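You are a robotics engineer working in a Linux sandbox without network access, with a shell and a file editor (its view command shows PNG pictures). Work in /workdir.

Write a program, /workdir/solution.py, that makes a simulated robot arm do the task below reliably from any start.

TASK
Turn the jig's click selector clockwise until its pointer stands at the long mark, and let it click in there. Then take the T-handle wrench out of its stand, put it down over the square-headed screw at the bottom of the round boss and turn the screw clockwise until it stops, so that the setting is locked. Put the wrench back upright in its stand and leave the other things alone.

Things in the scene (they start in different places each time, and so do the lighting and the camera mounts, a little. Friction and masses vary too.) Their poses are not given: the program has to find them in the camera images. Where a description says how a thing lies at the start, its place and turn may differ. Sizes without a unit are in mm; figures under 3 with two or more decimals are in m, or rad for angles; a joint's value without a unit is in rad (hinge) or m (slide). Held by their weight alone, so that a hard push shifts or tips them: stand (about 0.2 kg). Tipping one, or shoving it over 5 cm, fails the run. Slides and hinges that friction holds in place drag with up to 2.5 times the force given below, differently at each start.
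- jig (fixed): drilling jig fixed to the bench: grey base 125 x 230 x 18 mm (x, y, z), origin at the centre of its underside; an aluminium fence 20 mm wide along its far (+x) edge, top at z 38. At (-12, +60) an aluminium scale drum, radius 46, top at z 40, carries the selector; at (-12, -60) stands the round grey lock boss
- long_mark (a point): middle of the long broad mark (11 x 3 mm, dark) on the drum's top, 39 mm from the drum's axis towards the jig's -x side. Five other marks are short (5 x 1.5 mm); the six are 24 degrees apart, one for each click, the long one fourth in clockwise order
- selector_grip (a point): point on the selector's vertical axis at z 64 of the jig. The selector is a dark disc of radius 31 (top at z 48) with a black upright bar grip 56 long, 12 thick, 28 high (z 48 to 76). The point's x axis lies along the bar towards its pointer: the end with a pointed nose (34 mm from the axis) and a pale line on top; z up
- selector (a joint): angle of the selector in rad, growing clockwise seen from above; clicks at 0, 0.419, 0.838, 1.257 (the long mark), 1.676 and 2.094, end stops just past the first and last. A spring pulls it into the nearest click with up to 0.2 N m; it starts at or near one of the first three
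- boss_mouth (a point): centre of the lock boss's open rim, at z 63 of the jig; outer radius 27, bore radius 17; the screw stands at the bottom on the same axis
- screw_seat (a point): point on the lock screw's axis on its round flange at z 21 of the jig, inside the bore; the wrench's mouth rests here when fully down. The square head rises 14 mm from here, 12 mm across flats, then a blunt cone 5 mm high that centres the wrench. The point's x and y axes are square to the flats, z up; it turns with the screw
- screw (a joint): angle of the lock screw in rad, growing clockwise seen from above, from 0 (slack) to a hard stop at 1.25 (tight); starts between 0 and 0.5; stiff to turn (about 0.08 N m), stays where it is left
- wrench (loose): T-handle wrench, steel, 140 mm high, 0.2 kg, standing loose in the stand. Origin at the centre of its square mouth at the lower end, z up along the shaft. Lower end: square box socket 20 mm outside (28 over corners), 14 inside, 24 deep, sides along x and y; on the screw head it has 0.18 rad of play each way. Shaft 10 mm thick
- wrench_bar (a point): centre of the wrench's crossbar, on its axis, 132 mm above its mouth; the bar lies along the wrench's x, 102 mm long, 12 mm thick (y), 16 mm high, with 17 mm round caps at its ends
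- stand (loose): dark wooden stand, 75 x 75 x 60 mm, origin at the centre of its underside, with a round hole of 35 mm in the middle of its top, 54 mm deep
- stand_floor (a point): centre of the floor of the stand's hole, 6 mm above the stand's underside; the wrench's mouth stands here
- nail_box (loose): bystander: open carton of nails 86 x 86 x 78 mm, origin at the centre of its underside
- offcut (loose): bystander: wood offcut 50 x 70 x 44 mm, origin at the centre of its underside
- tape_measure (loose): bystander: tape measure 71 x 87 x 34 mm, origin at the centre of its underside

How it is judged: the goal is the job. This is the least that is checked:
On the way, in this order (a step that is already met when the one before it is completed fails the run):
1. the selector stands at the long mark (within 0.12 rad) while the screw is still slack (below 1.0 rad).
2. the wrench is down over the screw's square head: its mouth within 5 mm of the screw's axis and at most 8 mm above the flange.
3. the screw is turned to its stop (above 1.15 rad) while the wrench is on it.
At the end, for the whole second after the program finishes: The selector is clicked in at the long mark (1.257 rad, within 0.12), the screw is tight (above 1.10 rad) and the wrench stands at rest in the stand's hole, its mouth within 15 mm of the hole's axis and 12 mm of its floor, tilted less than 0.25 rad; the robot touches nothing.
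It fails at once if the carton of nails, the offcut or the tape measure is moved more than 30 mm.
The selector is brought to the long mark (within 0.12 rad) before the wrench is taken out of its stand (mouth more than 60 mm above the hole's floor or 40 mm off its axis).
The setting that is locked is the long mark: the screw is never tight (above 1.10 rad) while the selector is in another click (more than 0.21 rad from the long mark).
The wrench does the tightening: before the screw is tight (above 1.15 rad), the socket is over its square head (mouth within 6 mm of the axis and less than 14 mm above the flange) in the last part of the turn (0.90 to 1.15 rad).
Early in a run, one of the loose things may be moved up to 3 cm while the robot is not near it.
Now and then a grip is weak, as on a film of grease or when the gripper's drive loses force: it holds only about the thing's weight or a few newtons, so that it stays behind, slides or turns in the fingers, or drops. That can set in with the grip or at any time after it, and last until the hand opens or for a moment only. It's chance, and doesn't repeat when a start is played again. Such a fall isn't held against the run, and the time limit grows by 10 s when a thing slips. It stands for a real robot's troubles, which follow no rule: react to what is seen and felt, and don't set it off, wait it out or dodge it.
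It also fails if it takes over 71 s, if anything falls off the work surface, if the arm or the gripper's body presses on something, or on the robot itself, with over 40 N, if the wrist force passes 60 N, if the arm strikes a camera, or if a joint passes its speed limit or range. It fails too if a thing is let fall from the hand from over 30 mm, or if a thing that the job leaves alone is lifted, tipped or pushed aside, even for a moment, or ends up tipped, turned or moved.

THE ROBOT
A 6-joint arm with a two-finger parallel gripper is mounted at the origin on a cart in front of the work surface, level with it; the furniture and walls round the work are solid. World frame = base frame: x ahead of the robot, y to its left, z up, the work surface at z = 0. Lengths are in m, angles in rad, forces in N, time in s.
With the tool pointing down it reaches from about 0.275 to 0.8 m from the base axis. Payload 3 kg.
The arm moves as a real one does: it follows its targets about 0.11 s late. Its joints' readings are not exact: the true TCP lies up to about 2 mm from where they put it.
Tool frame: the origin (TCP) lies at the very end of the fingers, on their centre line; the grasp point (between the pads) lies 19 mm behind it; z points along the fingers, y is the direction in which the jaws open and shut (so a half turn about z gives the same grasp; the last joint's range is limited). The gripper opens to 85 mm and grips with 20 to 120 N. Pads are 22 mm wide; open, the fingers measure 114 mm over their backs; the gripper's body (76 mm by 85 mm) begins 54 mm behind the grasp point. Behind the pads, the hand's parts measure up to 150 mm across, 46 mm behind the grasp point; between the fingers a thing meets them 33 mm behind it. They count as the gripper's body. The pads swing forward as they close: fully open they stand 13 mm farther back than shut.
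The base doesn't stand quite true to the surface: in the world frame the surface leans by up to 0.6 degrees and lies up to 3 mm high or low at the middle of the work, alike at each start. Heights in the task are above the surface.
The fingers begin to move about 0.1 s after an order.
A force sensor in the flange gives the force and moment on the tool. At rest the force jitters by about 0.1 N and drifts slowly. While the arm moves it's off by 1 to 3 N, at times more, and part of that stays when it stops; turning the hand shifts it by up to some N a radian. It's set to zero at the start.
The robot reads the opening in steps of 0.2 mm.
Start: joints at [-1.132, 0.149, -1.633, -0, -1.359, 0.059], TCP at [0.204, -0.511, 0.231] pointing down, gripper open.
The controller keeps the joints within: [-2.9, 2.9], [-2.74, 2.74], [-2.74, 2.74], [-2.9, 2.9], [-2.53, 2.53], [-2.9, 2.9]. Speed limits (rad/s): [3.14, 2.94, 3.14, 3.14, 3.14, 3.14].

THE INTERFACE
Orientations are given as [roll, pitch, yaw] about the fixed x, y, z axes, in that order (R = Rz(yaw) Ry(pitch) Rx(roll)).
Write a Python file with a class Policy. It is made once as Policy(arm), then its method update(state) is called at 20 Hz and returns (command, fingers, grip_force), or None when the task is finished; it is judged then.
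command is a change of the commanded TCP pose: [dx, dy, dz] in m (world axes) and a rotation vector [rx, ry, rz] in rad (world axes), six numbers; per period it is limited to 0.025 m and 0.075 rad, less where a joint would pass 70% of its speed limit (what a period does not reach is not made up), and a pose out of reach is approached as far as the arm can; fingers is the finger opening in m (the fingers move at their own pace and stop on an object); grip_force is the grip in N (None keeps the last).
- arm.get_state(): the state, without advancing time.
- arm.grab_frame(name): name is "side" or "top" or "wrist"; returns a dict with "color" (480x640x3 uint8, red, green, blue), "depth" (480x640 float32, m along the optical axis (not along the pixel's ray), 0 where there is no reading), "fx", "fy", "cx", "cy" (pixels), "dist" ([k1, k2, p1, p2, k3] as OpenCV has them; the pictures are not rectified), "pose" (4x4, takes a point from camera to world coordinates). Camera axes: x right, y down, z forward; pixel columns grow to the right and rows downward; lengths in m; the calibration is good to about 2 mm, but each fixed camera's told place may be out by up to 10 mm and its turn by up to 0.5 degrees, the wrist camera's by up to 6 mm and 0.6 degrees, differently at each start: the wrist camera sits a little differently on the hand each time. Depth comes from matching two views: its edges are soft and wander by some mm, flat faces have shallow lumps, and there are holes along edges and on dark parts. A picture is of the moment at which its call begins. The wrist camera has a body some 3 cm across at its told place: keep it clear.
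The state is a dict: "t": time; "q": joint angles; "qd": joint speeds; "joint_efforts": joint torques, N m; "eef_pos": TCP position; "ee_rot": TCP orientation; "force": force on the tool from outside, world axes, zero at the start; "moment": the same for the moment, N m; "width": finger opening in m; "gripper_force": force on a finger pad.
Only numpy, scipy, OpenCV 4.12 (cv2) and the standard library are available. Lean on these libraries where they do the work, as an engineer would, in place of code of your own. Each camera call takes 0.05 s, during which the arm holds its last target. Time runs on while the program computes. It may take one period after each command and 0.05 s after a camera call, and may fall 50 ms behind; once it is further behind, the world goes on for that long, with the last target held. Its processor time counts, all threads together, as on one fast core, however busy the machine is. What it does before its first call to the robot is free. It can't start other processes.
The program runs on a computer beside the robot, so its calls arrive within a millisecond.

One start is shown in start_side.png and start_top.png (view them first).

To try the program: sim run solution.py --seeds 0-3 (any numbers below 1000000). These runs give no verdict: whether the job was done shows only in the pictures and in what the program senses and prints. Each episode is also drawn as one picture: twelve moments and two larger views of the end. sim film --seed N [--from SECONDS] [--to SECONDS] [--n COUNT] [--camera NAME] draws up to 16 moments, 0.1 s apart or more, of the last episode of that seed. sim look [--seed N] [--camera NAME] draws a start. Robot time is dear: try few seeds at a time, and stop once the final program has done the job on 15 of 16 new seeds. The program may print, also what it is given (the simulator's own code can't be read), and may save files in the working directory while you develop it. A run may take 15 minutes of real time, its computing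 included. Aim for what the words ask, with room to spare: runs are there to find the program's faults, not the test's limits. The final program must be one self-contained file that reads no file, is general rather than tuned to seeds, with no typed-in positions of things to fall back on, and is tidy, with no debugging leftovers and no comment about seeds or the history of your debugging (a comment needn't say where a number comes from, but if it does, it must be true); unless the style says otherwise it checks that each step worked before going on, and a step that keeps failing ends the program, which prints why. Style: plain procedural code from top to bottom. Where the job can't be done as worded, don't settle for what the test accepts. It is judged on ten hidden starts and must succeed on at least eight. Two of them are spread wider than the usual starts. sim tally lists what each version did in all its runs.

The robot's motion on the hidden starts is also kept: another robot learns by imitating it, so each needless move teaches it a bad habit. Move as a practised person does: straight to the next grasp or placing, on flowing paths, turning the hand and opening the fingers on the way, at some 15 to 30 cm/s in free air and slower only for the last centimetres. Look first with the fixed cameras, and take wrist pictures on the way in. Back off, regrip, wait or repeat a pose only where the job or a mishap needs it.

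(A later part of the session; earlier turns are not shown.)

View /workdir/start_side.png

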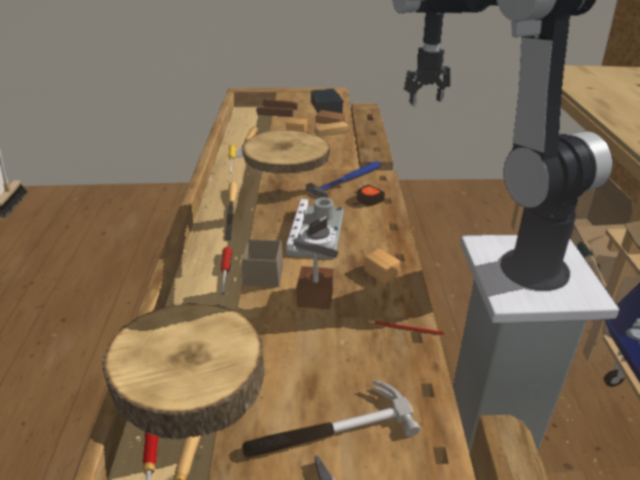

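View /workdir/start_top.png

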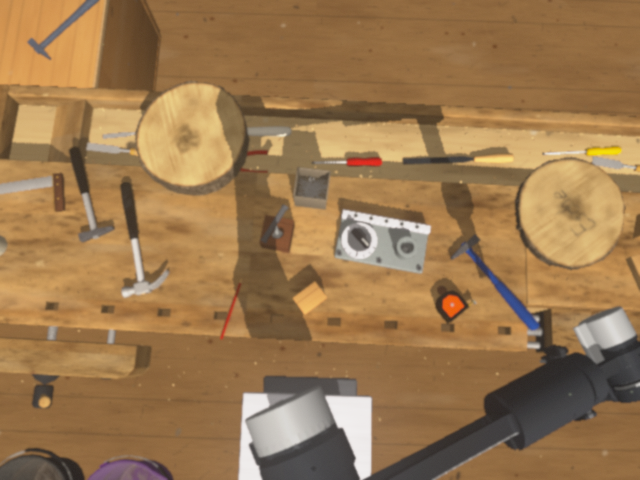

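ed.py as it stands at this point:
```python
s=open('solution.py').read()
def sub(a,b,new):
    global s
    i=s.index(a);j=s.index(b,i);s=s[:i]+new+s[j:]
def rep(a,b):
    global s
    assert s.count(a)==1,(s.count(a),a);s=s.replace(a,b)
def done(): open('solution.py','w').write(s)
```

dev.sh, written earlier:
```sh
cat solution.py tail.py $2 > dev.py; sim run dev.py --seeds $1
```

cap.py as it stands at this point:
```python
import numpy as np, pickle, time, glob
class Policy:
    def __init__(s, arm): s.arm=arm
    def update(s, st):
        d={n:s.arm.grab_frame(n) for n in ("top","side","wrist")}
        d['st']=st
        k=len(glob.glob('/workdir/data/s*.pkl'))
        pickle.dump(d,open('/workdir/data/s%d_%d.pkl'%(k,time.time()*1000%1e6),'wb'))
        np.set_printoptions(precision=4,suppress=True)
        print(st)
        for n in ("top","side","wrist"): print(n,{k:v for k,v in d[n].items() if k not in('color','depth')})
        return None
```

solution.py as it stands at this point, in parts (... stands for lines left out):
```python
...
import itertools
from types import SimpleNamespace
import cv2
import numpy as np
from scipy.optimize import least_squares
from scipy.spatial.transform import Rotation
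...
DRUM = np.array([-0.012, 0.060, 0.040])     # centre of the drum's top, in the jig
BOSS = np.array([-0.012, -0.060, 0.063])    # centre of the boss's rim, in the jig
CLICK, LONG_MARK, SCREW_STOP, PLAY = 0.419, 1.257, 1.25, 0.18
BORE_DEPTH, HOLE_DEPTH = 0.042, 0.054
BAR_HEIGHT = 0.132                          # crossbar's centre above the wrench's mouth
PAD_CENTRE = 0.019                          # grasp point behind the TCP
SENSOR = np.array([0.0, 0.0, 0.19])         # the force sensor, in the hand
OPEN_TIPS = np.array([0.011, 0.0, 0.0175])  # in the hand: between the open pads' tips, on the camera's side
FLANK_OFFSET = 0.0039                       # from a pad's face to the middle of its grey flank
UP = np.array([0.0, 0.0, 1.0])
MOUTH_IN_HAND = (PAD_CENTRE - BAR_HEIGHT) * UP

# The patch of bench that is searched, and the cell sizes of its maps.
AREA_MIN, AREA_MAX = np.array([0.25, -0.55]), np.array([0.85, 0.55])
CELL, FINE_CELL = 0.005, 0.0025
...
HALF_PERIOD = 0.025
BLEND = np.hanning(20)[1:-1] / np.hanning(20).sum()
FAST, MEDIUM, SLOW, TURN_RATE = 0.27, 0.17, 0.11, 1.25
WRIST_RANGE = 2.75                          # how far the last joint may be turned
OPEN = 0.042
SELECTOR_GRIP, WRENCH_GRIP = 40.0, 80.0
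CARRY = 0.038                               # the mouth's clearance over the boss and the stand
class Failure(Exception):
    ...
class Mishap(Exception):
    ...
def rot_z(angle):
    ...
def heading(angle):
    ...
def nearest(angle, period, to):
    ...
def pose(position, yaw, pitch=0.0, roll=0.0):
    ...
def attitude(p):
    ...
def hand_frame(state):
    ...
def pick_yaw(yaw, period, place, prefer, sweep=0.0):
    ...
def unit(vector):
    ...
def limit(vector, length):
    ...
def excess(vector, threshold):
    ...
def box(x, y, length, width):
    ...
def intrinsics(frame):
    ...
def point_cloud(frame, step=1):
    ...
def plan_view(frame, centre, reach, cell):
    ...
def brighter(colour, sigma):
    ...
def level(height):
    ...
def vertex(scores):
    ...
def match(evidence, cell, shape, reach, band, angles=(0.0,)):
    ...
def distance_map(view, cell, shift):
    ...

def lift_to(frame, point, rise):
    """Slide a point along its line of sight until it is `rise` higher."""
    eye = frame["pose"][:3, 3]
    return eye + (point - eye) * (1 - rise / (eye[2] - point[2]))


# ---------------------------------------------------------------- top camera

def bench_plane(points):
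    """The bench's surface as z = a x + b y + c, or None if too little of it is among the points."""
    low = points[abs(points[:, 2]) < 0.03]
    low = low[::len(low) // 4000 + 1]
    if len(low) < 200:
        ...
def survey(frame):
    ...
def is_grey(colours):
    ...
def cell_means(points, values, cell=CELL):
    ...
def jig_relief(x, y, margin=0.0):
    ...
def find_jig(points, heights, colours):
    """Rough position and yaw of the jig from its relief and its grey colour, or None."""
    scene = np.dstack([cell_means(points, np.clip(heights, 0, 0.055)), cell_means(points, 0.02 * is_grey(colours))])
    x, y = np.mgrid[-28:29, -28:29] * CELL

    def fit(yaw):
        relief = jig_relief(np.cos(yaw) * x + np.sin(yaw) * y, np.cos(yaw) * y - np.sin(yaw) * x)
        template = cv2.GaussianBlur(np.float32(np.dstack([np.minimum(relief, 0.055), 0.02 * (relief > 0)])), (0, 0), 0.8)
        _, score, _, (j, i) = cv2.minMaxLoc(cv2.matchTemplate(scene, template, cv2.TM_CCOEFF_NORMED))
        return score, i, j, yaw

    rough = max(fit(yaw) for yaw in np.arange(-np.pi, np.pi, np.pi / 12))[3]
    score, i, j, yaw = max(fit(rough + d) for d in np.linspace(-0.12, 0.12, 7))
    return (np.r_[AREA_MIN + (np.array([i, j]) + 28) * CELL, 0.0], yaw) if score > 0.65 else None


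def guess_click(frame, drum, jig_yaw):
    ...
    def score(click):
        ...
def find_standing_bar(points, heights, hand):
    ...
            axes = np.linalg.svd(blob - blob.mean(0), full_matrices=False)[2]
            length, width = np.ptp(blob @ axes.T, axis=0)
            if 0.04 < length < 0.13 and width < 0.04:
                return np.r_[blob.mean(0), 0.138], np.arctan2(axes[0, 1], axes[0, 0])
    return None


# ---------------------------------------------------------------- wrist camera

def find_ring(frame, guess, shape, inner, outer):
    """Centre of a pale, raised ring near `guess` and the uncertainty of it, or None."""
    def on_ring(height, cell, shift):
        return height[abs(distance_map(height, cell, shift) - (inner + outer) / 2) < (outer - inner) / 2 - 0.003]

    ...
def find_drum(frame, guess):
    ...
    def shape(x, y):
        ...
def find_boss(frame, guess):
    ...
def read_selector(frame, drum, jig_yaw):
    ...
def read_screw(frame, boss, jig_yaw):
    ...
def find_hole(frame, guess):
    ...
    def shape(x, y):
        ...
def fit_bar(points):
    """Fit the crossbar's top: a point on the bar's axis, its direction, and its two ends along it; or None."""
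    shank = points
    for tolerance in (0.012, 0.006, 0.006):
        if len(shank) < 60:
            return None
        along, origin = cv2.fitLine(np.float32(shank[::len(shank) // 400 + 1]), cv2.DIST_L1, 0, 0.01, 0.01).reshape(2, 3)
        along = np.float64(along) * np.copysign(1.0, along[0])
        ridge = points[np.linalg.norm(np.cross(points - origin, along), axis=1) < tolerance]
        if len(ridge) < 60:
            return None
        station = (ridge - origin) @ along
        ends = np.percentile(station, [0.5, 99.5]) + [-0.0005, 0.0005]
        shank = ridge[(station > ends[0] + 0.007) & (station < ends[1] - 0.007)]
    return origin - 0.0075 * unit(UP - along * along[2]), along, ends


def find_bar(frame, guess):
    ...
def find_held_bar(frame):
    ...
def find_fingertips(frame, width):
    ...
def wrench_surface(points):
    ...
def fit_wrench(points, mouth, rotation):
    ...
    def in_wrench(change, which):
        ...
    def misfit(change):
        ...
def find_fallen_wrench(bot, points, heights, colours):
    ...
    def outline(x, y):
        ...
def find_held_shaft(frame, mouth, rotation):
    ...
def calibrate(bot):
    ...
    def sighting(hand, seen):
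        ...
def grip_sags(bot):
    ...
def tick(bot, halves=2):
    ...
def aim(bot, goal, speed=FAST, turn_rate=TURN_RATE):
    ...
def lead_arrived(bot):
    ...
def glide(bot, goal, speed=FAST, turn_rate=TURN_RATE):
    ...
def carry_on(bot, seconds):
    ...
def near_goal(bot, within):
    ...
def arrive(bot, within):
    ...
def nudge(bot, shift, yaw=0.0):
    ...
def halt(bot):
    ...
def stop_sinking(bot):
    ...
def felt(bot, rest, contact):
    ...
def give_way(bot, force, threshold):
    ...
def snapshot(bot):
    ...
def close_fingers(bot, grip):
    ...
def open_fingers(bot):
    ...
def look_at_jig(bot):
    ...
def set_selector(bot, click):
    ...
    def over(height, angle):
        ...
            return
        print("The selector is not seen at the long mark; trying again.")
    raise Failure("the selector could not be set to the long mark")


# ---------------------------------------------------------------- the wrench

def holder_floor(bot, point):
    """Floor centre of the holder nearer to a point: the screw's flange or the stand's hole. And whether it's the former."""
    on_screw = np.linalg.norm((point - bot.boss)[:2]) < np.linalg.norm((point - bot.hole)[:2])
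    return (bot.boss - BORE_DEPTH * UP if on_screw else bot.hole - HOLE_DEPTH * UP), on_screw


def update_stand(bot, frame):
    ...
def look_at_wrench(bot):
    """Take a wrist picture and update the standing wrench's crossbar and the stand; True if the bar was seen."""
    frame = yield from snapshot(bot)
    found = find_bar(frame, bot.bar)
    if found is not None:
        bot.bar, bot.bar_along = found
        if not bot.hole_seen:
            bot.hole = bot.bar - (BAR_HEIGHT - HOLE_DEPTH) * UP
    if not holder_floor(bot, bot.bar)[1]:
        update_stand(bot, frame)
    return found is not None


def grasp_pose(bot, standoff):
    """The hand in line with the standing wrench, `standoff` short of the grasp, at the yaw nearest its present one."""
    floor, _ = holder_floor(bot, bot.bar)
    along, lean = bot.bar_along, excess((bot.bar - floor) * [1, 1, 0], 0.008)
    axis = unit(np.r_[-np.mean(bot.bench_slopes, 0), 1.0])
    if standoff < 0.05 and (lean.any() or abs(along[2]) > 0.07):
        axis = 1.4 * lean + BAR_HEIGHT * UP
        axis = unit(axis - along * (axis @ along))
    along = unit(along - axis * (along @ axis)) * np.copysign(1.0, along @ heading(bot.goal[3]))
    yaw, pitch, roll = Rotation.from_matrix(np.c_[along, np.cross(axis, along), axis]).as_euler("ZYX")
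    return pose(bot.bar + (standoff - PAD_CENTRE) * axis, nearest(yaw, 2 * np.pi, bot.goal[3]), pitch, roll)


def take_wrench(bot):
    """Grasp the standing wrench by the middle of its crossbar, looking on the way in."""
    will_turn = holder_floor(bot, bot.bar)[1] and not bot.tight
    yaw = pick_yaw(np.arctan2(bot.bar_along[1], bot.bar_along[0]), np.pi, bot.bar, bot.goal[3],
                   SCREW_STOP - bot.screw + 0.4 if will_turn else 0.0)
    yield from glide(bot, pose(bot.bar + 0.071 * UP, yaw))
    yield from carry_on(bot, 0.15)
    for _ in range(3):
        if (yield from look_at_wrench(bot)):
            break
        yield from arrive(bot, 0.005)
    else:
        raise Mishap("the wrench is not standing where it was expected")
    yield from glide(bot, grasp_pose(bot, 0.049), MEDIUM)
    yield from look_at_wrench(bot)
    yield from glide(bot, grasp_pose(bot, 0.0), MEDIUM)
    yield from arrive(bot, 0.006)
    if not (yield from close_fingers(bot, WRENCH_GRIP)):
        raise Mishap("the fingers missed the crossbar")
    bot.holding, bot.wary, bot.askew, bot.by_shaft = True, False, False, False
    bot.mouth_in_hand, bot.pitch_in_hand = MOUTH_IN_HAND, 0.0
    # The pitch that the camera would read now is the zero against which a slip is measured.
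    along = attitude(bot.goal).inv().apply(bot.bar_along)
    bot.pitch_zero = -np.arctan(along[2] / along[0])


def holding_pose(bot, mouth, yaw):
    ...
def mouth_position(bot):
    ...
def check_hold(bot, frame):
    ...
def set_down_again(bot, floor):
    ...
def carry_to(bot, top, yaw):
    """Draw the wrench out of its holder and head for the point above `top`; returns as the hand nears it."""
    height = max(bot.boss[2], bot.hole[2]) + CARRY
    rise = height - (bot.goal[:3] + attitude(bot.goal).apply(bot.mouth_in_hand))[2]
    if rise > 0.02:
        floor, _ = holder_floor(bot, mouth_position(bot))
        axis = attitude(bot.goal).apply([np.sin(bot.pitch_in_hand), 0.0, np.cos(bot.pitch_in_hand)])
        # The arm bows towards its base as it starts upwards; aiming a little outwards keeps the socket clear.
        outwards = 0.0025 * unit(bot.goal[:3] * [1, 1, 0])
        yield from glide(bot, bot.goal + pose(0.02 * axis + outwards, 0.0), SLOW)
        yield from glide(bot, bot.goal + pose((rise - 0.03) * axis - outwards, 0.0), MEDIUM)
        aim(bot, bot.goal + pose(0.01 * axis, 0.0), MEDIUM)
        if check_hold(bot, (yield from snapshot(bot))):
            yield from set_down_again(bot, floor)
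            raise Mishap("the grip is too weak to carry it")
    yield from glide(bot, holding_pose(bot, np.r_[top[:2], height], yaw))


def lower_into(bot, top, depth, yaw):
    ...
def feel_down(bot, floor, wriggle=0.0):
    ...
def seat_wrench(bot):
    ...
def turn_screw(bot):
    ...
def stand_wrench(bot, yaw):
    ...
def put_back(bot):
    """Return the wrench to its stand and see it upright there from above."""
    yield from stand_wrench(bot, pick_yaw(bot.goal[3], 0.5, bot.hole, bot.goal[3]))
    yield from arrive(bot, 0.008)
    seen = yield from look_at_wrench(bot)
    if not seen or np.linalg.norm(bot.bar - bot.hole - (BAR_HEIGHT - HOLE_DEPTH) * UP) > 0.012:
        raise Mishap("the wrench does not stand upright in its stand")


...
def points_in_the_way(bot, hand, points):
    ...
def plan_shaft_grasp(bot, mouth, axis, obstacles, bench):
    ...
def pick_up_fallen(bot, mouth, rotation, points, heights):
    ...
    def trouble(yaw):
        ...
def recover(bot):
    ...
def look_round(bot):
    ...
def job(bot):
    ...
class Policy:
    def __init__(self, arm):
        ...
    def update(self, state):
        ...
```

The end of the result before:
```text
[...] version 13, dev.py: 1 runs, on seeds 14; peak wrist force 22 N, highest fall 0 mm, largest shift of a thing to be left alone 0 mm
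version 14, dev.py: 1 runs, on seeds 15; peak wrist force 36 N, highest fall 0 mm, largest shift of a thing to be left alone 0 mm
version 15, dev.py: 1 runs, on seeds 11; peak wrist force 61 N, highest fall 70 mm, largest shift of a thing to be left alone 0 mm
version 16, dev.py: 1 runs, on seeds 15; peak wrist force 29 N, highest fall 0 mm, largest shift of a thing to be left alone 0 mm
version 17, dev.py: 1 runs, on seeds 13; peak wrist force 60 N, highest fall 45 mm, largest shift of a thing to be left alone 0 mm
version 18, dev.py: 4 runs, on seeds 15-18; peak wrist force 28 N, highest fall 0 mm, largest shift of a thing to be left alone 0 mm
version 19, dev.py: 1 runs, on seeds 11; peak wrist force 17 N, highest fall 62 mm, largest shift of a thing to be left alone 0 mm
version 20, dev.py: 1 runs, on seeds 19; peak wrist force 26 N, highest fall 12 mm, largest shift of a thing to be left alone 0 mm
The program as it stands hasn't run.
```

```bash
cd /workdir && cat -n solution.py | sed -n 1000,1200p
```

```bash
cd /workdir && sh dev.sh 13 i3.py 2>&1 | tail -80
```

```text
  1000	    hand = plan_shaft_grasp(bot, mouth, axis, points[heights > 0.005], bench)
  1001	    if hand is None:
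  1002	        raise Failure("the wrench has fallen where the hand can't get at it")
  1003	    bot.fingers, bot.bar = 0.028, mouth + 0.07 * axis
  1004	    yield from glide(bot, hand + pose(0.12 * UP + 0.04 * attitude(hand).apply(UP), 0.0), FAST, 1.1)
  1005	    yield from glide(bot, hand + pose(0.05 * attitude(hand).apply(UP), 0.0), MEDIUM)
  1006	    yield from glide(bot, hand, 0.07)
  1007	    yield from arrive(bot, 0.001)
  1008	    if not (yield from close_fingers(bot, WRENCH_GRIP)):
  1009	        raise Mishap("the fingers missed the shaft")
  1010	    bot.holding = bot.wary = bot.askew = bot.by_shaft = True
  1011	    bot.mouth_in_hand = attitude(hand).inv().apply(mouth - bot.state["eef_pos"])
  1012	    bot.turn_in_hand = attitude(hand).inv() * rotation
  1013	    yield from glide(bot, hand + pose(0.03 * UP, 0.0), SLOW)
  1014	    yield from glide(bot, np.r_[hand[:2], bot.hole[2] + 0.15, hand[3:]], MEDIUM)
  1015	    check_hold(bot, (yield from snapshot(bot)))
  1016	
  1017	    # The hand comes at the stand from a free side, crosswise to the arm, which keeps its wrist joints well bent.
  1018	    others = bot.clutter[np.linalg.norm((bot.clutter - bot.hole)[:, :2], axis=1) > 0.075]
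  1019	
  1020	    def trouble(yaw):
  1021	        return points_in_the_way(bot, holding_pose(bot, bot.hole - 0.06 * UP, yaw), others) + abs(yaw - hand[3])
  1022	
  1023	    yaw = min(np.arctan2(bot.hole[1], bot.hole[0]) + np.array([-1.8, -1.4, -1.0, 1.0, 1.4, 1.8]), key=trouble)
  1024	    yield from glide(bot, holding_pose(bot, bot.hole + 0.06 * UP, yaw), MEDIUM, 0.8)
  1025	    yield from stand_wrench(bot, yaw)
  1026	    bot.bar_along = heading(yaw + np.pi / 2)
  1027	    yield from glide(bot, bot.goal + pose(0.08 * UP, 0.0), MEDIUM)
  1028	    yield from glide(bot, pose(bot.bar + 0.1 * UP, yaw), MEDIUM, 0.9)
  1029	
  1030	
  1031	def recover(bot):
  1032	    """Let go, and see to it that the wrench stands in a holder again, its place known."""
  1033	    last_seen = mouth_position(bot) if bot.holding else bot.bar
  1034	    stop_sinking(bot)
  1035	    yield from open_fingers(bot)
  1036	    floor, _ = holder_floor(bot, last_seen)
  1037	    bot.bar = floor + BAR_HEIGHT * UP
  1038	    yield from glide(bot, np.r_[bot.goal[:2], max(bot.goal[2], bot.bar[2] + 0.07), bot.goal[3:]], MEDIUM)
  1039	    yaw = pick_yaw(bot.goal[3], 0.5, last_seen, bot.goal[3])
  1040	    if np.linalg.norm((last_seen - floor)[:2]) < 0.04:
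  1041	        yield from glide(bot, pose(bot.bar + 0.07 * UP, yaw), MEDIUM, 0.9)
  1042	        yield from arrive(bot, 0.004)
  1043	        if (yield from look_at_wrench(bot)):
  1044	            return
  1045	    for ahead in (0.02, 0.16, -0.12):
  1046	        vantage = np.clip((last_seen + ahead * heading(yaw))[:2], [0.35, -0.45], [0.65, 0.45])
  1047	        yield from glide(bot, pose(np.r_[vantage, 0.3], yaw), FAST, 0.9)
  1048	        yield from arrive(bot, 0.003)
  1049	        frame = yield from snapshot(bot)
  1050	        for holder in (bot.hole - HOLE_DEPTH * UP, bot.boss - BORE_DEPTH * UP):
  1051	            standing = find_bar(frame, holder + BAR_HEIGHT * UP)
  1052	            if standing is not None:
  1053	                bot.bar, bot.bar_along = standing
  1054	                return
  1055	        update_stand(bot, frame)
  1056	        points, heights, colours = survey(frame)
  1057	        fallen = find_fallen_wrench(bot, points, heights, colours)
  1058	        if fallen is not None:
  1059	            yield from pick_up_fallen(bot, *fallen, points, heights)
  1060	            return
  1061	    raise Failure("the wrench has fallen and is not to be found")
  1062	
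  1063	
  1064	# ---------------------------------------------------------------- the job
  1065	
  1066	def look_round(bot):
  1067	    """Find the jig and the wrench with the top camera, and the fingers with the wrist camera."""
  1068	    frame = dict(bot.arm.grab_frame("wrist"), hand=hand_frame(bot.state))
  1069	    bot.told_mount = np.linalg.solve(frame["hand"], frame["pose"])
  1070	    bot.fingertips = find_fingertips(frame, bot.state["width"])
  1071	    for camera in ("top", "top", "side"):
  1072	        frame = bot.arm.grab_frame(camera)
  1073	        points, heights, colours = survey(frame)
  1074	        bot.jig = bot.jig or find_jig(points, heights, colours)
  1075	        bot.wrench = bot.wrench or find_standing_bar(points, heights, bot.state["eef_pos"])
  1076	        if bot.jig and bot.wrench:
  1077	            break
  1078	    else:
  1079	        raise Failure("the jig or the wrench is not to be seen")
  1080	    bot.clutter = np.c_[points[:, :2], heights][(heights > 0.025) & (heights < 0.11)]
  1081	    origin, bot.jig_yaw = bot.jig
  1082	    bot.drum, bot.boss = origin + rot_z(bot.jig_yaw) @ DRUM, origin + rot_z(bot.jig_yaw) @ BOSS
  1083	    bot.bar, bot.bar_along = bot.wrench[0], heading(bot.wrench[1])
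  1084	    calibrate(bot)
  1085	    return guess_click(frame, bot.drum, bot.jig_yaw)
  1086	
  1087	
  1088	def job(bot):
  1089	    bot.sent = pose(bot.state["eef_pos"], *Rotation.from_matrix(hand_frame(bot.state)[:3, :3]).as_euler("ZYX"))
  1090	    halt(bot)
  1091	    click = look_round(bot)
  1092	    print('   click', click)
  1093	    yield from set_selector(bot, click)
  1094	    bot.bar[2] += bot.drum[2] - DRUM[2]
  1095	    bot.hole = bot.bar - (BAR_HEIGHT - HOLE_DEPTH) * UP
  1096	    for attempt in range(6):
  1097	        try:
  1098	            if attempt:
  1099	                yield from recover(bot)
  1100	            yield from take_wrench(bot)
  1101	            if not bot.tight:
  1102	                floor, on_screw = holder_floor(bot, bot.bar)
  1103	                if not on_screw or np.linalg.norm(bot.bar - floor - BAR_HEIGHT * UP) > 0.007:
  1104	                    yield from seat_wrench(bot)
  1105	                yield from turn_screw(bot)
  1106	            yield from put_back(bot)
  1107	            print("Done: selector at the long mark, screw tight, wrench in its stand.")
  1108	            return
  1109	        except Mishap as what:
  1110	            print(f"Taking the wrench anew: {what}.")
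  1111	    raise Failure("the wrench keeps getting away")
  1112	
  1113	
  1114	class Policy:
  1115	    def __init__(self, arm):
  1116	        self.bot = SimpleNamespace(
  1117	            arm=arm, fingers=OPEN, grip=SELECTOR_GRIP, owed=0, holding=False, tight=False, hole_seen=False, jig=None, wrench=None, sightings=[],
  1118	            mount_shift=np.zeros(3), mount_turn=np.zeros(3), selector=None, screw=0.25, screw_weight=0.001,
  1119	            bench_slopes=[], wary=False)
  1120	        self.steps = job(self.bot)
  1121	
  1122	    def update(self, state):
  1123	        self.bot.state = state
  1124	        try:
  1125	            return next(self.steps, None)
  1126	        except Failure as reason:
  1127	            print("Stopped:", reason)
  1128	            return None
```

```text
seed 13: ran (29.19 s, 0.09 s of it while the program computed)
  peaks (forces smoothed over 0.04 s; joint_speed as a share of its limit): {'wrist_N': 17.98, 'joint_speed': 0.5}
  printed:
    /workdir/data/r_5632
     0.00    calib [-0.4, 3.4, -3.5, 0.7, -0.3, -0.4, 479.0, -133.8, 40.0, 457.3, -251.8, 63.0, 3.0] res 0.4
     0.00    click 0.419
     1.79    ring 0.027 score 0.59 cover 0.99 [ 0.453  -0.2565  0.0678] [-0.0002  0.0002  0.    ]
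     1.79    calib [-0.4, 3.4, -3.5, 0.7, -0.4, -0.4, 479.0, -133.8, 40.0, 452.9, -257.2, 67.8, 3.0] res 0.4
     1.79    screw 0.64 0.423
     2.04    ring 0.027 score 0.57 cover 0.98 [ 0.4527 -0.2562  0.0675] [-0.0008 -0.0004  0.    ]
     2.04    calib [-0.4, 3.5, -3.5, 0.6, 0.0, 0.0, 479.0, -133.8, 40.0, 452.7, -256.4, 67.6, 0.4] res 0.4
     2.04    screw 0.70 0.416
     2.29    ring 0.046 score 0.42 cover 0.68 [ 0.4757 -0.1383  0.045 ] [0.0005 0.0017 0.    ]
     2.29    ring 0.027 score 0.64 cover 0.99 [ 0.4529 -0.2559  0.0672] [-0.0009 -0.0004  0.    ]
     2.29    calib [-0.4, 3.5, -3.5, 0.9, 0.1, 0.2, 479.0, -133.8, 40.0, 452.7, -256.2, 67.4, 0.1] res 0.5
     2.29    screw 0.42 0.411
     2.69    ring 0.046 score 0.57 cover 0.92 [ 0.4749 -0.1387  0.0444] [-0.0009 -0.0005  0.    ]
     2.69    calib [-0.4, 3.5, -3.5, 0.9, 0.1, 0.2, 474.9, -138.7, 44.4, 452.7, -256.2, 67.4, 0.1] res 0.5
     2.69    selector 0.87 0.439
     2.94    ring 0.046 score 0.54 cover 0.90 [ 0.4748 -0.1385  0.0442] [-0.0012 -0.0004  0.    ]
     2.94    calib [-0.4, 3.5, -3.5, 1.0, 0.1, 0.3, 474.8, -138.6, 44.3, 452.7, -256.1, 67.4, -0.2] res 0.5
     2.94    selector 0.89 0.419
     5.84    ring 0.046 score 0.57 cover 0.90 [ 0.4743 -0.1389  0.0442] [-0.0011  0.0006  0.    ]
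     5.84    ring 0.027 score 0.79 cover 0.99 [ 0.4522 -0.256   0.0671] [-0.0016 -0.002   0.    ]
     5.84    calib [-0.3, 3.4, -3.5, 2.1, 0.3, 1.3, 474.6, -138.7, 44.3, 452.5, -256.0, 67.3, 0.8] res 0.6
     5.84    selector 0.89 1.263
     7.49    bar [0.574  0.221  0.1419] [ 0.239  0.971 -0.007] 0.1008
     7.49    hole score 0.75 yaw 0.965 [0.5714 0.2203 0.0641]
     7.84    bar [0.5735 0.2222 0.1422] [0.25  0.968 0.004] 0.1007
     7.84    hole score 0.71 yaw 0.973 [0.5713 0.2214 0.0644]
     9.49    held [-0.0007 -0.0001  0.0184] -0.001
    11.44    ring 0.027 score 0.84 cover 0.99 [ 0.452  -0.2571  0.0674] [-0.0006  0.0001  0.    ]
    11.44    calib [-0.4, 3.3, -3.6, 3.2, 0.8, 0.9, 474.4, -138.7, 44.3, 452.2, -256.1, 67.3, 1.1] res 0.7
    11.44    screw 0.62 0.416
    11.44    held [-0.0003 -0.      0.0182] -0.013
    11.64    held [-0.0008  0.0004  0.0181] -0.012
    13.69    down [ 0.0002 -0.0003  0.001 ] [ 0.  -0.   1.1] caught 0
    13.74    held [-0.0007 -0.0001  0.0182] -0.009
    15.69    stop at 1.5101997194532444
    16.44    held [-0.0004  0.0001  0.0182] -0.006
    18.34    held [-0.0003  0.      0.0182] -0.016
    18.34    hole score 0.65 yaw 0.965 [0.5738 0.2202 0.0639]
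    18.54    held [-0.0005  0.0004  0.0181] -0.013
    18.89 INJECT [0.576 0.22  0.198]
    19.14    held [-0.0021  0.0002 -0.0155] -0.000
    19.14 The wrench has slipped in the fingers.
    19.49 Taking the wrench anew: the wrench slipped out of the fingers.
    20.34    bar [0.5733 0.2216 0.1421] [ 0.8   -0.6    0.003] 0.1011
    20.34    hole score 0.70 yaw 0.975 [0.574  0.2217 0.0643]
    20.64    bar [0.5736 0.221  0.1422] [ 0.782 -0.623 -0.011] 0.1002
    20.64    hole score 0.69 yaw 0.981 [0.5742 0.2215 0.0643]
    20.99    bar [0.5734 0.221  0.1423] [ 0.796 -0.605 -0.005] 0.1007
    20.99    hole score 0.70 yaw 0.973 [0.5746 0.2218 0.0643]
    22.64    held [0.0014 0.0004 0.018 ] 0.003
    22.79    held [ 0.0012 -0.0003  0.018 ] -0.000
    22.79    hole score 0.65 yaw 0.970 [0.5734 0.2214 0.0643]
    22.99    held [0.0017 0.0001 0.018 ] 0.002
    24.44    down [ 0.0003 -0.0002  0.001 ] [-0.   0.   1.1] caught 0
    25.39    bar [0.5752 0.2197 0.1421] [ 0.784 -0.62  -0.013] 0.0995
    25.39    hole score 0.69 yaw 0.964 [0.5736 0.2216 0.0643]
    25.39 Done: selector at the long mark, screw tight, wrench in its stand.
    27.84    screw 0.75 1.290
    27.84 VERIFY screw (0.7459378838539124, np.float64(1.29))
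seed 13 drawn, picture: /workdir/pics/film_44_13.png
1 run
```

```bash
cd /workdir && cp solution.py solution_debug.py && cat > tidy.py <<'EOF'
from ed import *
import ed, re
ed.s = re.sub(r'''^ *(if found is not None: )?print\(["']   .*\n''', '', ed.s, flags=re.M)
rep('# ---------------------------------------------------------------- top camera','# ---------------------------------------------------------------- the bench as a whole')
rep('# ---------------------------------------------------------------- wrist camera','# ---------------------------------------------------------------- close views')
rep('''OPEN_TIPS = np.array([0.011, 0.0, 0.0175])  # in the hand: between the open pads' tips, on the camera's side
FLANK_OFFSET = 0.0039                       # from a pad's face to the middle of its grey flank''',
'''OPEN_TIPS = np.array([0.011, 0.0, 0.0175])  # in the hand: midway between the tips of the open pads' grey flanks
FLANK_OFFSET = 0.0039                       # from a pad's face to the middle of its grey flank''')
rep('''    scene = np.dstack([cell_means(points, np.clip(heights, 0, 0.055)), cell_means(points, 0.02 * is_grey(colours))])
    x, y = np.mgrid[-28:29, -28:29] * CELL
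''','''    scene = np.dstack([cell_means(points, np.clip(heights, 0, 0.055)), cell_means(points, 0.02 * is_grey(colours))])
    scene = np.pad(scene, ((14, 14), (14, 14), (0, 0)))
    x, y = np.mgrid[-28:29, -28:29] * CELL
''')
rep('''        template = cv2.GaussianBlur(np.float32(np.dstack([np.minimum(relief, 0.055), 0.02 * (relief > 0)])), (0, 0), 0.8)
''','''        template = np.float32(np.dstack([np.minimum(relief, 0.055), 0.02 * (relief > 0)]))
        template = cv2.GaussianBlur(template, (0, 0), 0.8)
''')
rep("(np.array([i, j]) + 28) * CELL","(np.array([i, j]) + 14) * CELL")
rep('''        along, origin = cv2.fitLine(np.float32(shank[::len(shank) // 400 + 1]), cv2.DIST_L1, 0, 0.01, 0.01).reshape(2, 3)
''','''        sample = np.float32(shank[::len(shank) // 400 + 1])
        along, origin = cv2.fitLine(sample, cv2.DIST_L1, 0, 0.01, 0.01).reshape(2, 3)
''')
rep('''    """Floor centre of the holder nearer to a point: the screw's flange or the stand's hole. And whether it's the former."""
    on_screw = np.linalg.norm((point - bot.boss)[:2]) < np.linalg.norm((point - bot.hole)[:2])
    return (bot.boss - BORE_DEPTH * UP if on_screw else bot.hole - HOLE_DEPTH * UP), on_screw
''','''    """Where the wrench's mouth rests in the holder nearer to a point: on the screw's flange or in the stand."""
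    return bot.boss - BORE_DEPTH * UP if at_screw(bot, point) else bot.hole - HOLE_DEPTH * UP


def off_upright(bot):
    """How far the crossbar was last seen from where it stands when the wrench is upright in its holder."""
    return np.linalg.norm(bot.bar - holder_floor(bot, bot.bar) - BAR_HEIGHT * UP)


def is_put_away(bot):
    return not at_screw(bot, bot.bar) and off_upright(bot) < 0.012
''')
rep('''def holder_floor(bot, point):
''','''def at_screw(bot, point):
    return np.linalg.norm((point - bot.boss)[:2]) < np.linalg.norm((point - bot.hole)[:2])


def holder_floor(bot, point):
''')
rep("if not holder_floor(bot, bot.bar)[1]:","if not at_screw(bot, bot.bar):")
rep('''    floor, _ = holder_floor(bot, bot.bar)
    along, lean = bot.bar_along, excess((bot.bar - floor) * [1, 1, 0], 0.008)''','''    along, lean = bot.bar_along, excess((bot.bar - holder_floor(bot, bot.bar)) * [1, 1, 0], 0.008)''')
rep("will_turn = holder_floor(bot, bot.bar)[1] and","will_turn = at_screw(bot, bot.bar) and")
rep("floor, _ = holder_floor(bot, mouth_position(bot))","floor = holder_floor(bot, mouth_position(bot))")
rep("floor, _ = holder_floor(bot, last_seen)","floor = holder_floor(bot, last_seen)")
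rep("if not seen or np.linalg.norm(bot.bar - bot.hole - (BAR_HEIGHT - HOLE_DEPTH) * UP) > 0.012:","if not (seen and is_put_away(bot)):")
rep('''    """Let go, and see to it that the wrench stands in a holder again, its place known."""''',
'''    """Let go, and see to it that the wrench stands in a holder again; True if it is seen standing there."""''')
rep('''        if (yield from look_at_wrench(bot)):
            return
    for ahead''','''        if (yield from look_at_wrench(bot)):
            return True
    for ahead''')
rep('''                bot.bar, bot.bar_along = standing
                return
''','''                bot.bar, bot.bar_along = standing
                return True
''')
rep('''            yield from pick_up_fallen(bot, *fallen, points, heights)
            return
''','''            yield from pick_up_fallen(bot, *fallen, points, heights)
            yield from arrive(bot, 0.004)
            return (yield from look_at_wrench(bot))
''')
sub("def look_round(bot):","class Policy",'''def look_round(bot):
    """Find the fingers with the wrist camera, and the jig and the wrench with the fixed cameras.

    Returns the click that the selector seems to be in.
    """
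    frame = dict(bot.arm.grab_frame("wrist"), hand=hand_frame(bot.state))
    bot.told_mount = np.linalg.solve(frame["hand"], frame["pose"])
    bot.fingertips = find_fingertips(frame, bot.state["width"])
    jig = wrench = None
    for camera in ("top", "top", "side"):
        frame = bot.arm.grab_frame(camera)
        points, heights, colours = survey(frame)
        jig = jig or find_jig(points, heights, colours)
        wrench = wrench or find_standing_bar(points, heights, bot.state["eef_pos"])
        if jig and wrench:
            break
    else:
        raise Failure("the jig or the wrench is not to be seen")
    bot.clutter = np.c_[points[:, :2], heights][(heights > 0.025) & (heights < 0.11)]
    origin, bot.jig_yaw = jig
    bot.drum, bot.boss = origin + rot_z(bot.jig_yaw) @ DRUM, origin + rot_z(bot.jig_yaw) @ BOSS
    bot.bar, bot.bar_along = wrench[0], heading(wrench[1])
    calibrate(bot)
    return guess_click(frame, bot.drum, bot.jig_yaw)


def lock_setting(bot):
    """Tighten the screw with the wrench and put the wrench back, going on from wherever a mishap leaves it."""
    bot.bar[2] += bot.drum[2] - DRUM[2]
    bot.hole = bot.bar - (BAR_HEIGHT - HOLE_DEPTH) * UP
    for attempt in range(6):
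        try:
            if attempt and (yield from recover(bot)) and bot.tight and is_put_away(bot):
                return
            yield from take_wrench(bot)
            if not bot.tight:
                if not at_screw(bot, bot.bar) or off_upright(bot) > 0.007:
                    yield from seat_wrench(bot)
                yield from turn_screw(bot)
            yield from put_back(bot)
            return
        except Mishap as what:
            print(f"Mishap: {what}.")
    raise Failure("the wrench keeps getting away")


def job(bot):
    bot.sent = pose(bot.state["eef_pos"], *Rotation.from_matrix(hand_frame(bot.state)[:3, :3]).as_euler("ZYX"))
    halt(bot)
    click = look_round(bot)
    yield from set_selector(bot, click)
    yield from lock_setting(bot)
    print("Done: selector at the long mark, screw tight, wrench in its stand.")


''')
sub("        self.bot = SimpleNamespace(","        self.steps",'''        self.bot = SimpleNamespace(
            arm=arm, state=None,
            # Motion: the last pose sent, the lead point's trail and goal, and half periods lost to the camera.
            sent=None, trail=None, goal=None, speed=FAST, turn_rate=TURN_RATE, owed=0,
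            fingers=OPEN, grip=SELECTOR_GRIP,
            # The wrist camera: its told place on the hand, the corrections to it, and what they rest on.
            told_mount=None, mount_shift=np.zeros(3), mount_turn=np.zeros(3), fingertips=None, sightings=[],
            # The scene, as far as it has been seen.
            jig_yaw=None, drum=None, boss=None, selector=None, screw=0.25, screw_weight=0.001, tight=False,
            bar=None, bar_along=None, hole=None, hole_seen=False, clutter=None, bench_slopes=[],
            # The hold on the wrench: wary after any sign of a weak grip, askew once it has slipped.
            holding=False, wary=False, askew=False, by_shaft=False,
            mouth_in_hand=MOUTH_IN_HAND, turn_in_hand=None, pitch_in_hand=0.0, pitch_zero=0.0)
''')
done()
EOF
python3 tidy.py && grep -n "print" solution.py; awk 'length>120{print FILENAME": "FNR": "length}' solution.py; python3 -m pyflakes solution.py 2>&1 | head
cat > chk.py <<'EOF'
import glob,pickle,time,numpy as np,solution as S
seen=set()
for d in sorted(glob.glob('data/r_*')):
    try: f=pickle.load(open(d+'/f01','rb'))
    except Exception as e: continue
    if f.get('tag')!='top': continue
    t=time.process_time(); p,h,c=S.survey(f); j=S.find_jig(p,h,c); t=time.process_time()-t
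    w=S.find_standing_bar(p,h,np.array([.204,-.511,.23]))
    print(d,j and (j[0].round(3),round(j[1],2)),w and (w[0].round(3),round(w[1],2)),'%.3f'%t, p[:,:2].min(0).round(2),p[:,:2].max(0).round(2))
EOF
python3 chk.py
```

```text
709:        print("The selector is not seen at the long mark; trying again.")
814:        print("The wrench has slipped in the fingers.")
908:        print("The wrench did not go down over the screw; trying again.")
946:        print("The wrench did not go down into the stand; trying again.")
1110:            print(f"Mishap: {what}.")
1120:    print("Done: selector at the long mark, screw tight, wrench in its stand.")
1145:            print("Stopped:", reason)
data/r_1507 (array([ 0.52, -0.17,  0.  ]), np.float64(0.34)) (array([0.56 , 0.29 , 0.138]), np.float64(2.18)) 0.441 [ 0.26 -0.55] [0.85 0.55]
data/r_3011 (array([ 0.565, -0.17 ,  0.   ]), np.float64(0.3)) (array([0.536, 0.045, 0.138]), np.float64(3.03)) 0.434 [ 0.28 -0.55] [0.85 0.55]
data/r_3097 (array([ 0.475, -0.165,  0.   ]), np.float64(-0.34)) (array([0.501, 0.199, 0.138]), np.float64(-2.88)) 0.432 [ 0.25 -0.55] [0.85 0.55]
data/r_3636 (array([0.53 , 0.055, 0.   ]), np.float64(-0.3)) (array([ 0.447, -0.249,  0.138]), np.float64(3.04)) 0.428 [ 0.25 -0.55] [0.85 0.55]
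data/r_3834 (array([0.53 , 0.225, 0.   ]), np.float64(-0.12)) None 0.432 [ 0.25 -0.55] [0.85 0.55]
data/r_3864 (array([0.54, 0.17, 0.  ]), np.float64(-0.4)) (array([ 0.492, -0.038,  0.138]), np.float64(-2.78)) 0.445 [ 0.25 -0.55] [0.85 0.55]
data/r_3952 (array([0.525, 0.02 , 0.   ]), np.float64(-0.08)) (array([ 0.529, -0.179,  0.138]), np.float64(-1.49)) 0.431 [ 0.28 -0.55] [0.85 0.55]
data/r_4289 (array([ 0.55 , -0.195,  0.   ]), np.float64(-0.26)) (array([0.591, 0.219, 0.138]), np.float64(-1.68)) 0.431 [ 0.25 -0.55] [0.85 0.55]
data/r_4871 (array([0.54, 0.08, 0.  ]), np.float64(-0.38)) (array([ 0.487, -0.198,  0.138]), np.float64(2.43)) 0.449 [ 0.26 -0.55] [0.85 0.55]
data/r_5632 (array([ 0.48 , -0.195,  0.   ]), np.float64(-0.18)) (array([0.583, 0.227, 0.138]), np.float64(-1.72)) 0.451 [ 0.25 -0.55] [0.85 0.55]
data/r_5795 (array([ 0.465, -0.215,  0.   ]), np.float64(-0.12)) (array([0.57 , 0.107, 0.138]), np.float64(2.45)) 0.444 [ 0.25 -0.55] [0.85 0.55]
data/r_7012 (array([0.51, 0.06, 0.  ]), np.float64(-0.38)) (array([ 0.471, -0.137,  0.138]), np.float64(2.6)) 0.447 [ 0.25 -0.55] [0.85 0.55]
data/r_8234 (array([ 0.61, -0.23,  0.  ]), np.float64(-0.3)) (array([0.444, 0.111, 0.138]), np.float64(2.48)) 0.472 [ 0.25 -0.55] [0.85 0.55]
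```

```bash
cd /workdir && cat > chk2.py <<'EOF'
import glob,pickle,time,numpy as np,solution as S,cv2
ims=[]
for d in sorted(glob.glob('data/r_*')):
  for k in (1,2,3):
    try: f=pickle.load(open(d+'/f%02d'%k,'rb'))
    except Exception as e: continue
    if f.get('tag') not in('top','side'): continue
    p,h,c=S.survey(f)
    high=p[(abs(h-.137)<.028)&(np.linalg.norm(p[:,:2]-[.204,-.511],axis=1)>.15)]
    w=S.find_standing_bar(p,h,np.array([.204,-.511,.23]))
    print(d,k,f['tag'],len(high),w and w[0].round(3), np.ptp(high,axis=0).round(3) if len(high) else None)
    if '3834' in d:
        dd=f['depth'];v=cv2.applyColorMap(np.uint8(np.clip((np.median(dd)-dd+.02)/.2,0,1)*255),cv2.COLORMAP_JET);v[dd==0]=0
        ims.append(np.hstack([f['color'][...,::-1],v]))
cv2.imwrite('v.png',np.vstack(ims))
EOF
python3 chk2.py; ls data | head -50
```

View /workdir/v.png

```text
data/r_1507 1 top 198 [0.56  0.29  0.138] [0.054 0.07  0.031]
data/r_3011 1 top 85 [0.536 0.045 0.138] [0.103 0.023 0.024]
data/r_3097 1 top 84 [0.501 0.199 0.138] [0.098 0.031 0.021]
data/r_3636 1 top 102 [ 0.447 -0.249  0.138] [0.071 0.018 0.025]
data/r_3834 1 top 8 None [0.017 0.031 0.012]
data/r_3834 2 top 70 [ 0.418 -0.207  0.138] [0.031 0.056 0.02 ]
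data/r_3864 1 top 117 [ 0.492 -0.038  0.138] [0.091 0.035 0.019]
data/r_3952 1 top 119 [ 0.529 -0.179  0.138] [0.015 0.091 0.026]
data/r_4289 1 top 94 [0.591 0.219 0.138] [0.012 0.084 0.024]
data/r_4871 1 top 72 [ 0.487 -0.198  0.138] [0.045 0.043 0.021]
data/r_5632 1 top 109 [0.583 0.227 0.138] [0.018 0.087 0.027]
data/r_5795 1 top 164 [0.57  0.107 0.138] [0.08  0.064 0.025]
data/r_7012 1 top 74 [ 0.471 -0.137  0.138] [0.082 0.058 0.021]
data/r_8234 1 top 59 [0.444 0.111 0.138] [0.051 0.044 0.027]
r_1507
r_3011
r_3097
r_3636
r_3834
r_3864
r_3952
r_4289
r_4871
r_5632
r_5795
r_7012
r_8234
s0_705191.pkl
s1_705267.pkl
s2_705342.pkl
s3_706329.pkl
s4_709315.pkl
s5_709403.pkl
```

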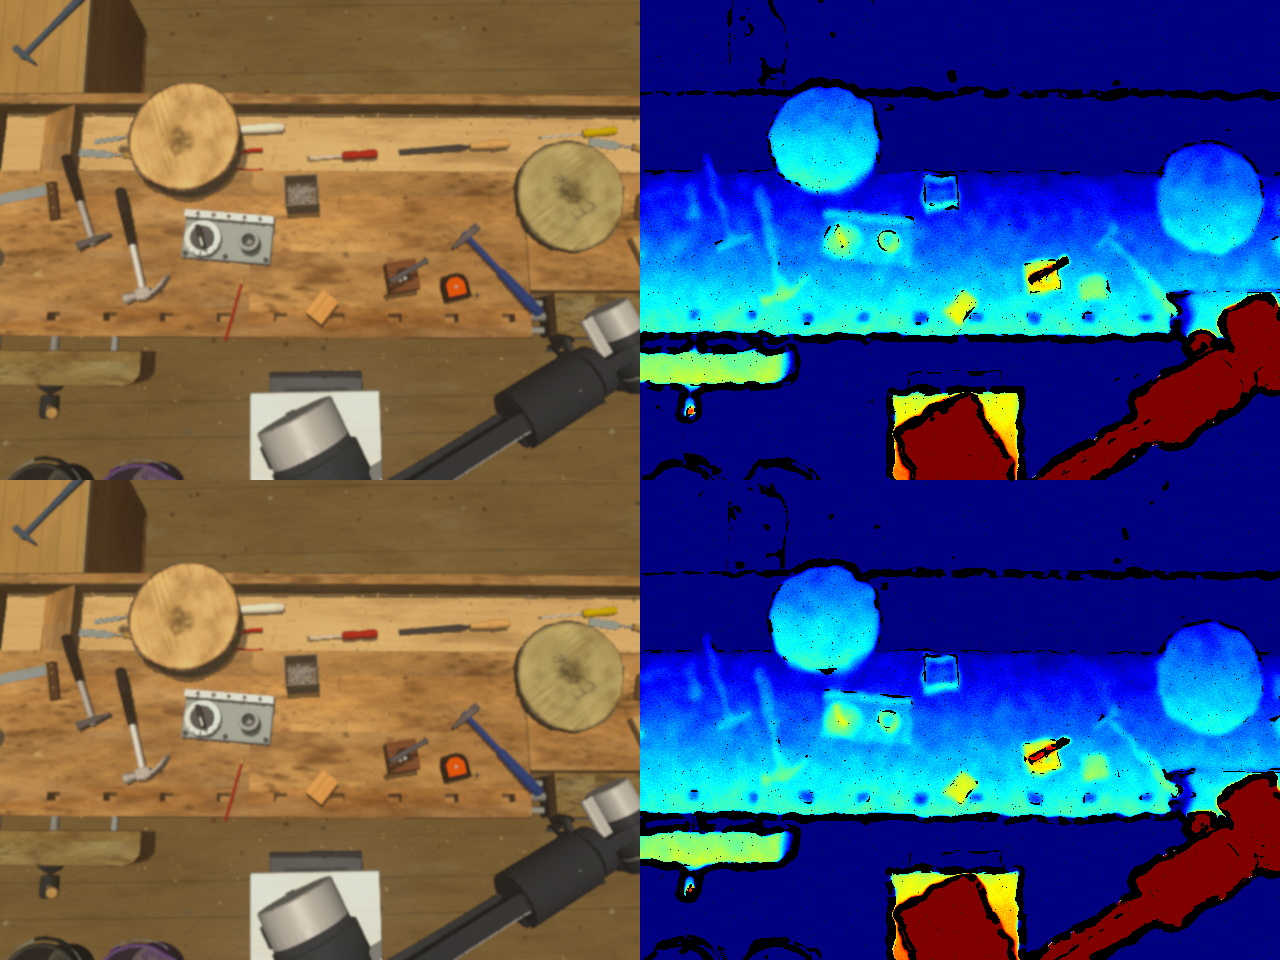

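```bash
cd /workdir && cat > e.py <<'EOF'
from ed import *
sub('''    jig = wrench = None
''','''def lock_setting''','''    jig = wrench = None
    # The depth often drops out on the thin crossbar, so it may take several pictures.
    for camera in ("top", "top", "top", "side") * 4:
        frame = bot.arm.grab_frame(camera)
        points, heights, colours = survey(frame)
        if jig is None:
            jig, overview = find_jig(points, heights, colours), frame
            bot.clutter = np.c_[points[:, :2], heights][(heights > 0.025) & (heights < 0.11)]
        wrench = wrench or find_standing_bar(points, heights, bot.state["eef_pos"])
        if jig and wrench:
            break
    else:
        raise Failure("the jig or the wrench is not to be seen")
    origin, bot.jig_yaw = jig
    bot.drum, bot.boss = origin + rot_z(bot.jig_yaw) @ DRUM, origin + rot_z(bot.jig_yaw) @ BOSS
    bot.bar, bot.bar_along = wrench[0], heading(wrench[1])
    calibrate(bot)
    return guess_click(overview, bot.drum, bot.jig_yaw)


''')
done()
EOF
python3 e.py; cat > chk3.py <<'EOF'
import glob,pickle,numpy as np,solution as S
for n in sorted(glob.glob('data/s*.pkl')):
    d=pickle.load(open(n,'rb'))
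    for k in ('top','side'):
        f=d[k]; p,h,c=S.survey(f); w=S.find_standing_bar(p,h,np.array([.204,-.511,.23])); j=S.find_jig(p,h,c)
        print(n,k,w and (w[0].round(3),round(w[1],2)), j and (j[0].round(3),round(j[1],2)))
EOF
python3 chk3.py
cat > mv.py <<'EOF'
_lr=look_round
def look_round(bot):
    c=_lr(bot); a=bot.jig_yaw*37; bot.bar=bot.bar+.035*heading(a); print('SHIFT',heading(a).round(2)); return c
EOF
sh dev.sh 20-21 mv.py
```

```text
data/s0_705191.pkl top (array([ 0.483, -0.041,  0.138]), np.float64(-2.76)) (array([0.54, 0.17, 0.  ]), np.float64(-0.4))
data/s0_705191.pkl side (array([ 0.491, -0.058,  0.138]), np.float64(0.27)) (array([0.53, 0.17, 0.  ]), np.float64(-0.38))
data/s1_705267.pkl top (array([0.582, 0.171, 0.138]), np.float64(2.02)) (array([ 0.485, -0.19 ,  0.   ]), np.float64(0.04))
data/s1_705267.pkl side (array([0.565, 0.185, 0.138]), np.float64(1.89)) (array([ 0.48 , -0.175,  0.   ]), np.float64(0.08))
data/s2_705342.pkl top (array([0.56 , 0.292, 0.138]), np.float64(2.23)) (array([ 0.52, -0.17,  0.  ]), np.float64(0.34))
data/s2_705342.pkl side (array([0.562, 0.263, 0.138]), np.float64(2.11)) (array([ 0.525, -0.195,  0.   ]), np.float64(0.34))
data/s3_706329.pkl top (array([ 0.481, -0.06 ,  0.138]), np.float64(1.94)) (array([0.555, 0.14 , 0.   ]), np.float64(-0.3))
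data/s3_706329.pkl side (array([ 0.483, -0.078,  0.138]), np.float64(-1.3)) (array([0.56, 0.15, 0.  ]), np.float64(-0.3))
data/s4_709315.pkl top (array([0.542, 0.101, 0.138]), np.float64(1.95)) (array([ 0.575, -0.225,  0.   ]), np.float64(-0.18))
data/s4_709315.pkl side (array([0.538, 0.097, 0.138]), np.float64(1.93)) (array([ 0.58 , -0.215,  0.   ]), np.float64(-0.18))
data/s5_709403.pkl top (array([ 0.572, -0.071,  0.138]), np.float64(2.2)) (array([0.53 , 0.155, 0.   ]), np.float64(-0.34))
data/s5_709403.pkl side (array([ 0.576, -0.086,  0.138]), np.float64(-1.12)) (array([0.535, 0.145, 0.   ]), np.float64(-0.3))
seed 20: stopped at 5.73 s: the force at the wrist passed 60 N (5.73 s, 0.12 s of it while the program computed)
  peaks (forces smoothed over 0.04 s; joint_speed as a share of its limit): {'wrist_N': 60.28, 'joint_speed': 0.31}
  printed:
    /workdir/data/r_7459
     0.00 SHIFT [0.09 1.   0.  ]
seed 21: ran (21.02 s, 0.12 s of it while the program computed)
  peaks (forces smoothed over 0.04 s; joint_speed as a share of its limit): {'wrist_N': 22.95, 'joint_speed': 0.45}
  printed:
    /workdir/data/r_5693
     0.00 SHIFT [ 1.   -0.08  0.  ]
    19.67 Done: selector at the long mark, screw tight, wrench in its stand.
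seed 20 drawn, picture: /workdir/pics/film_46_20.png
seed 21 drawn, picture: /workdir/pics/film_46_21.png
2 run
```

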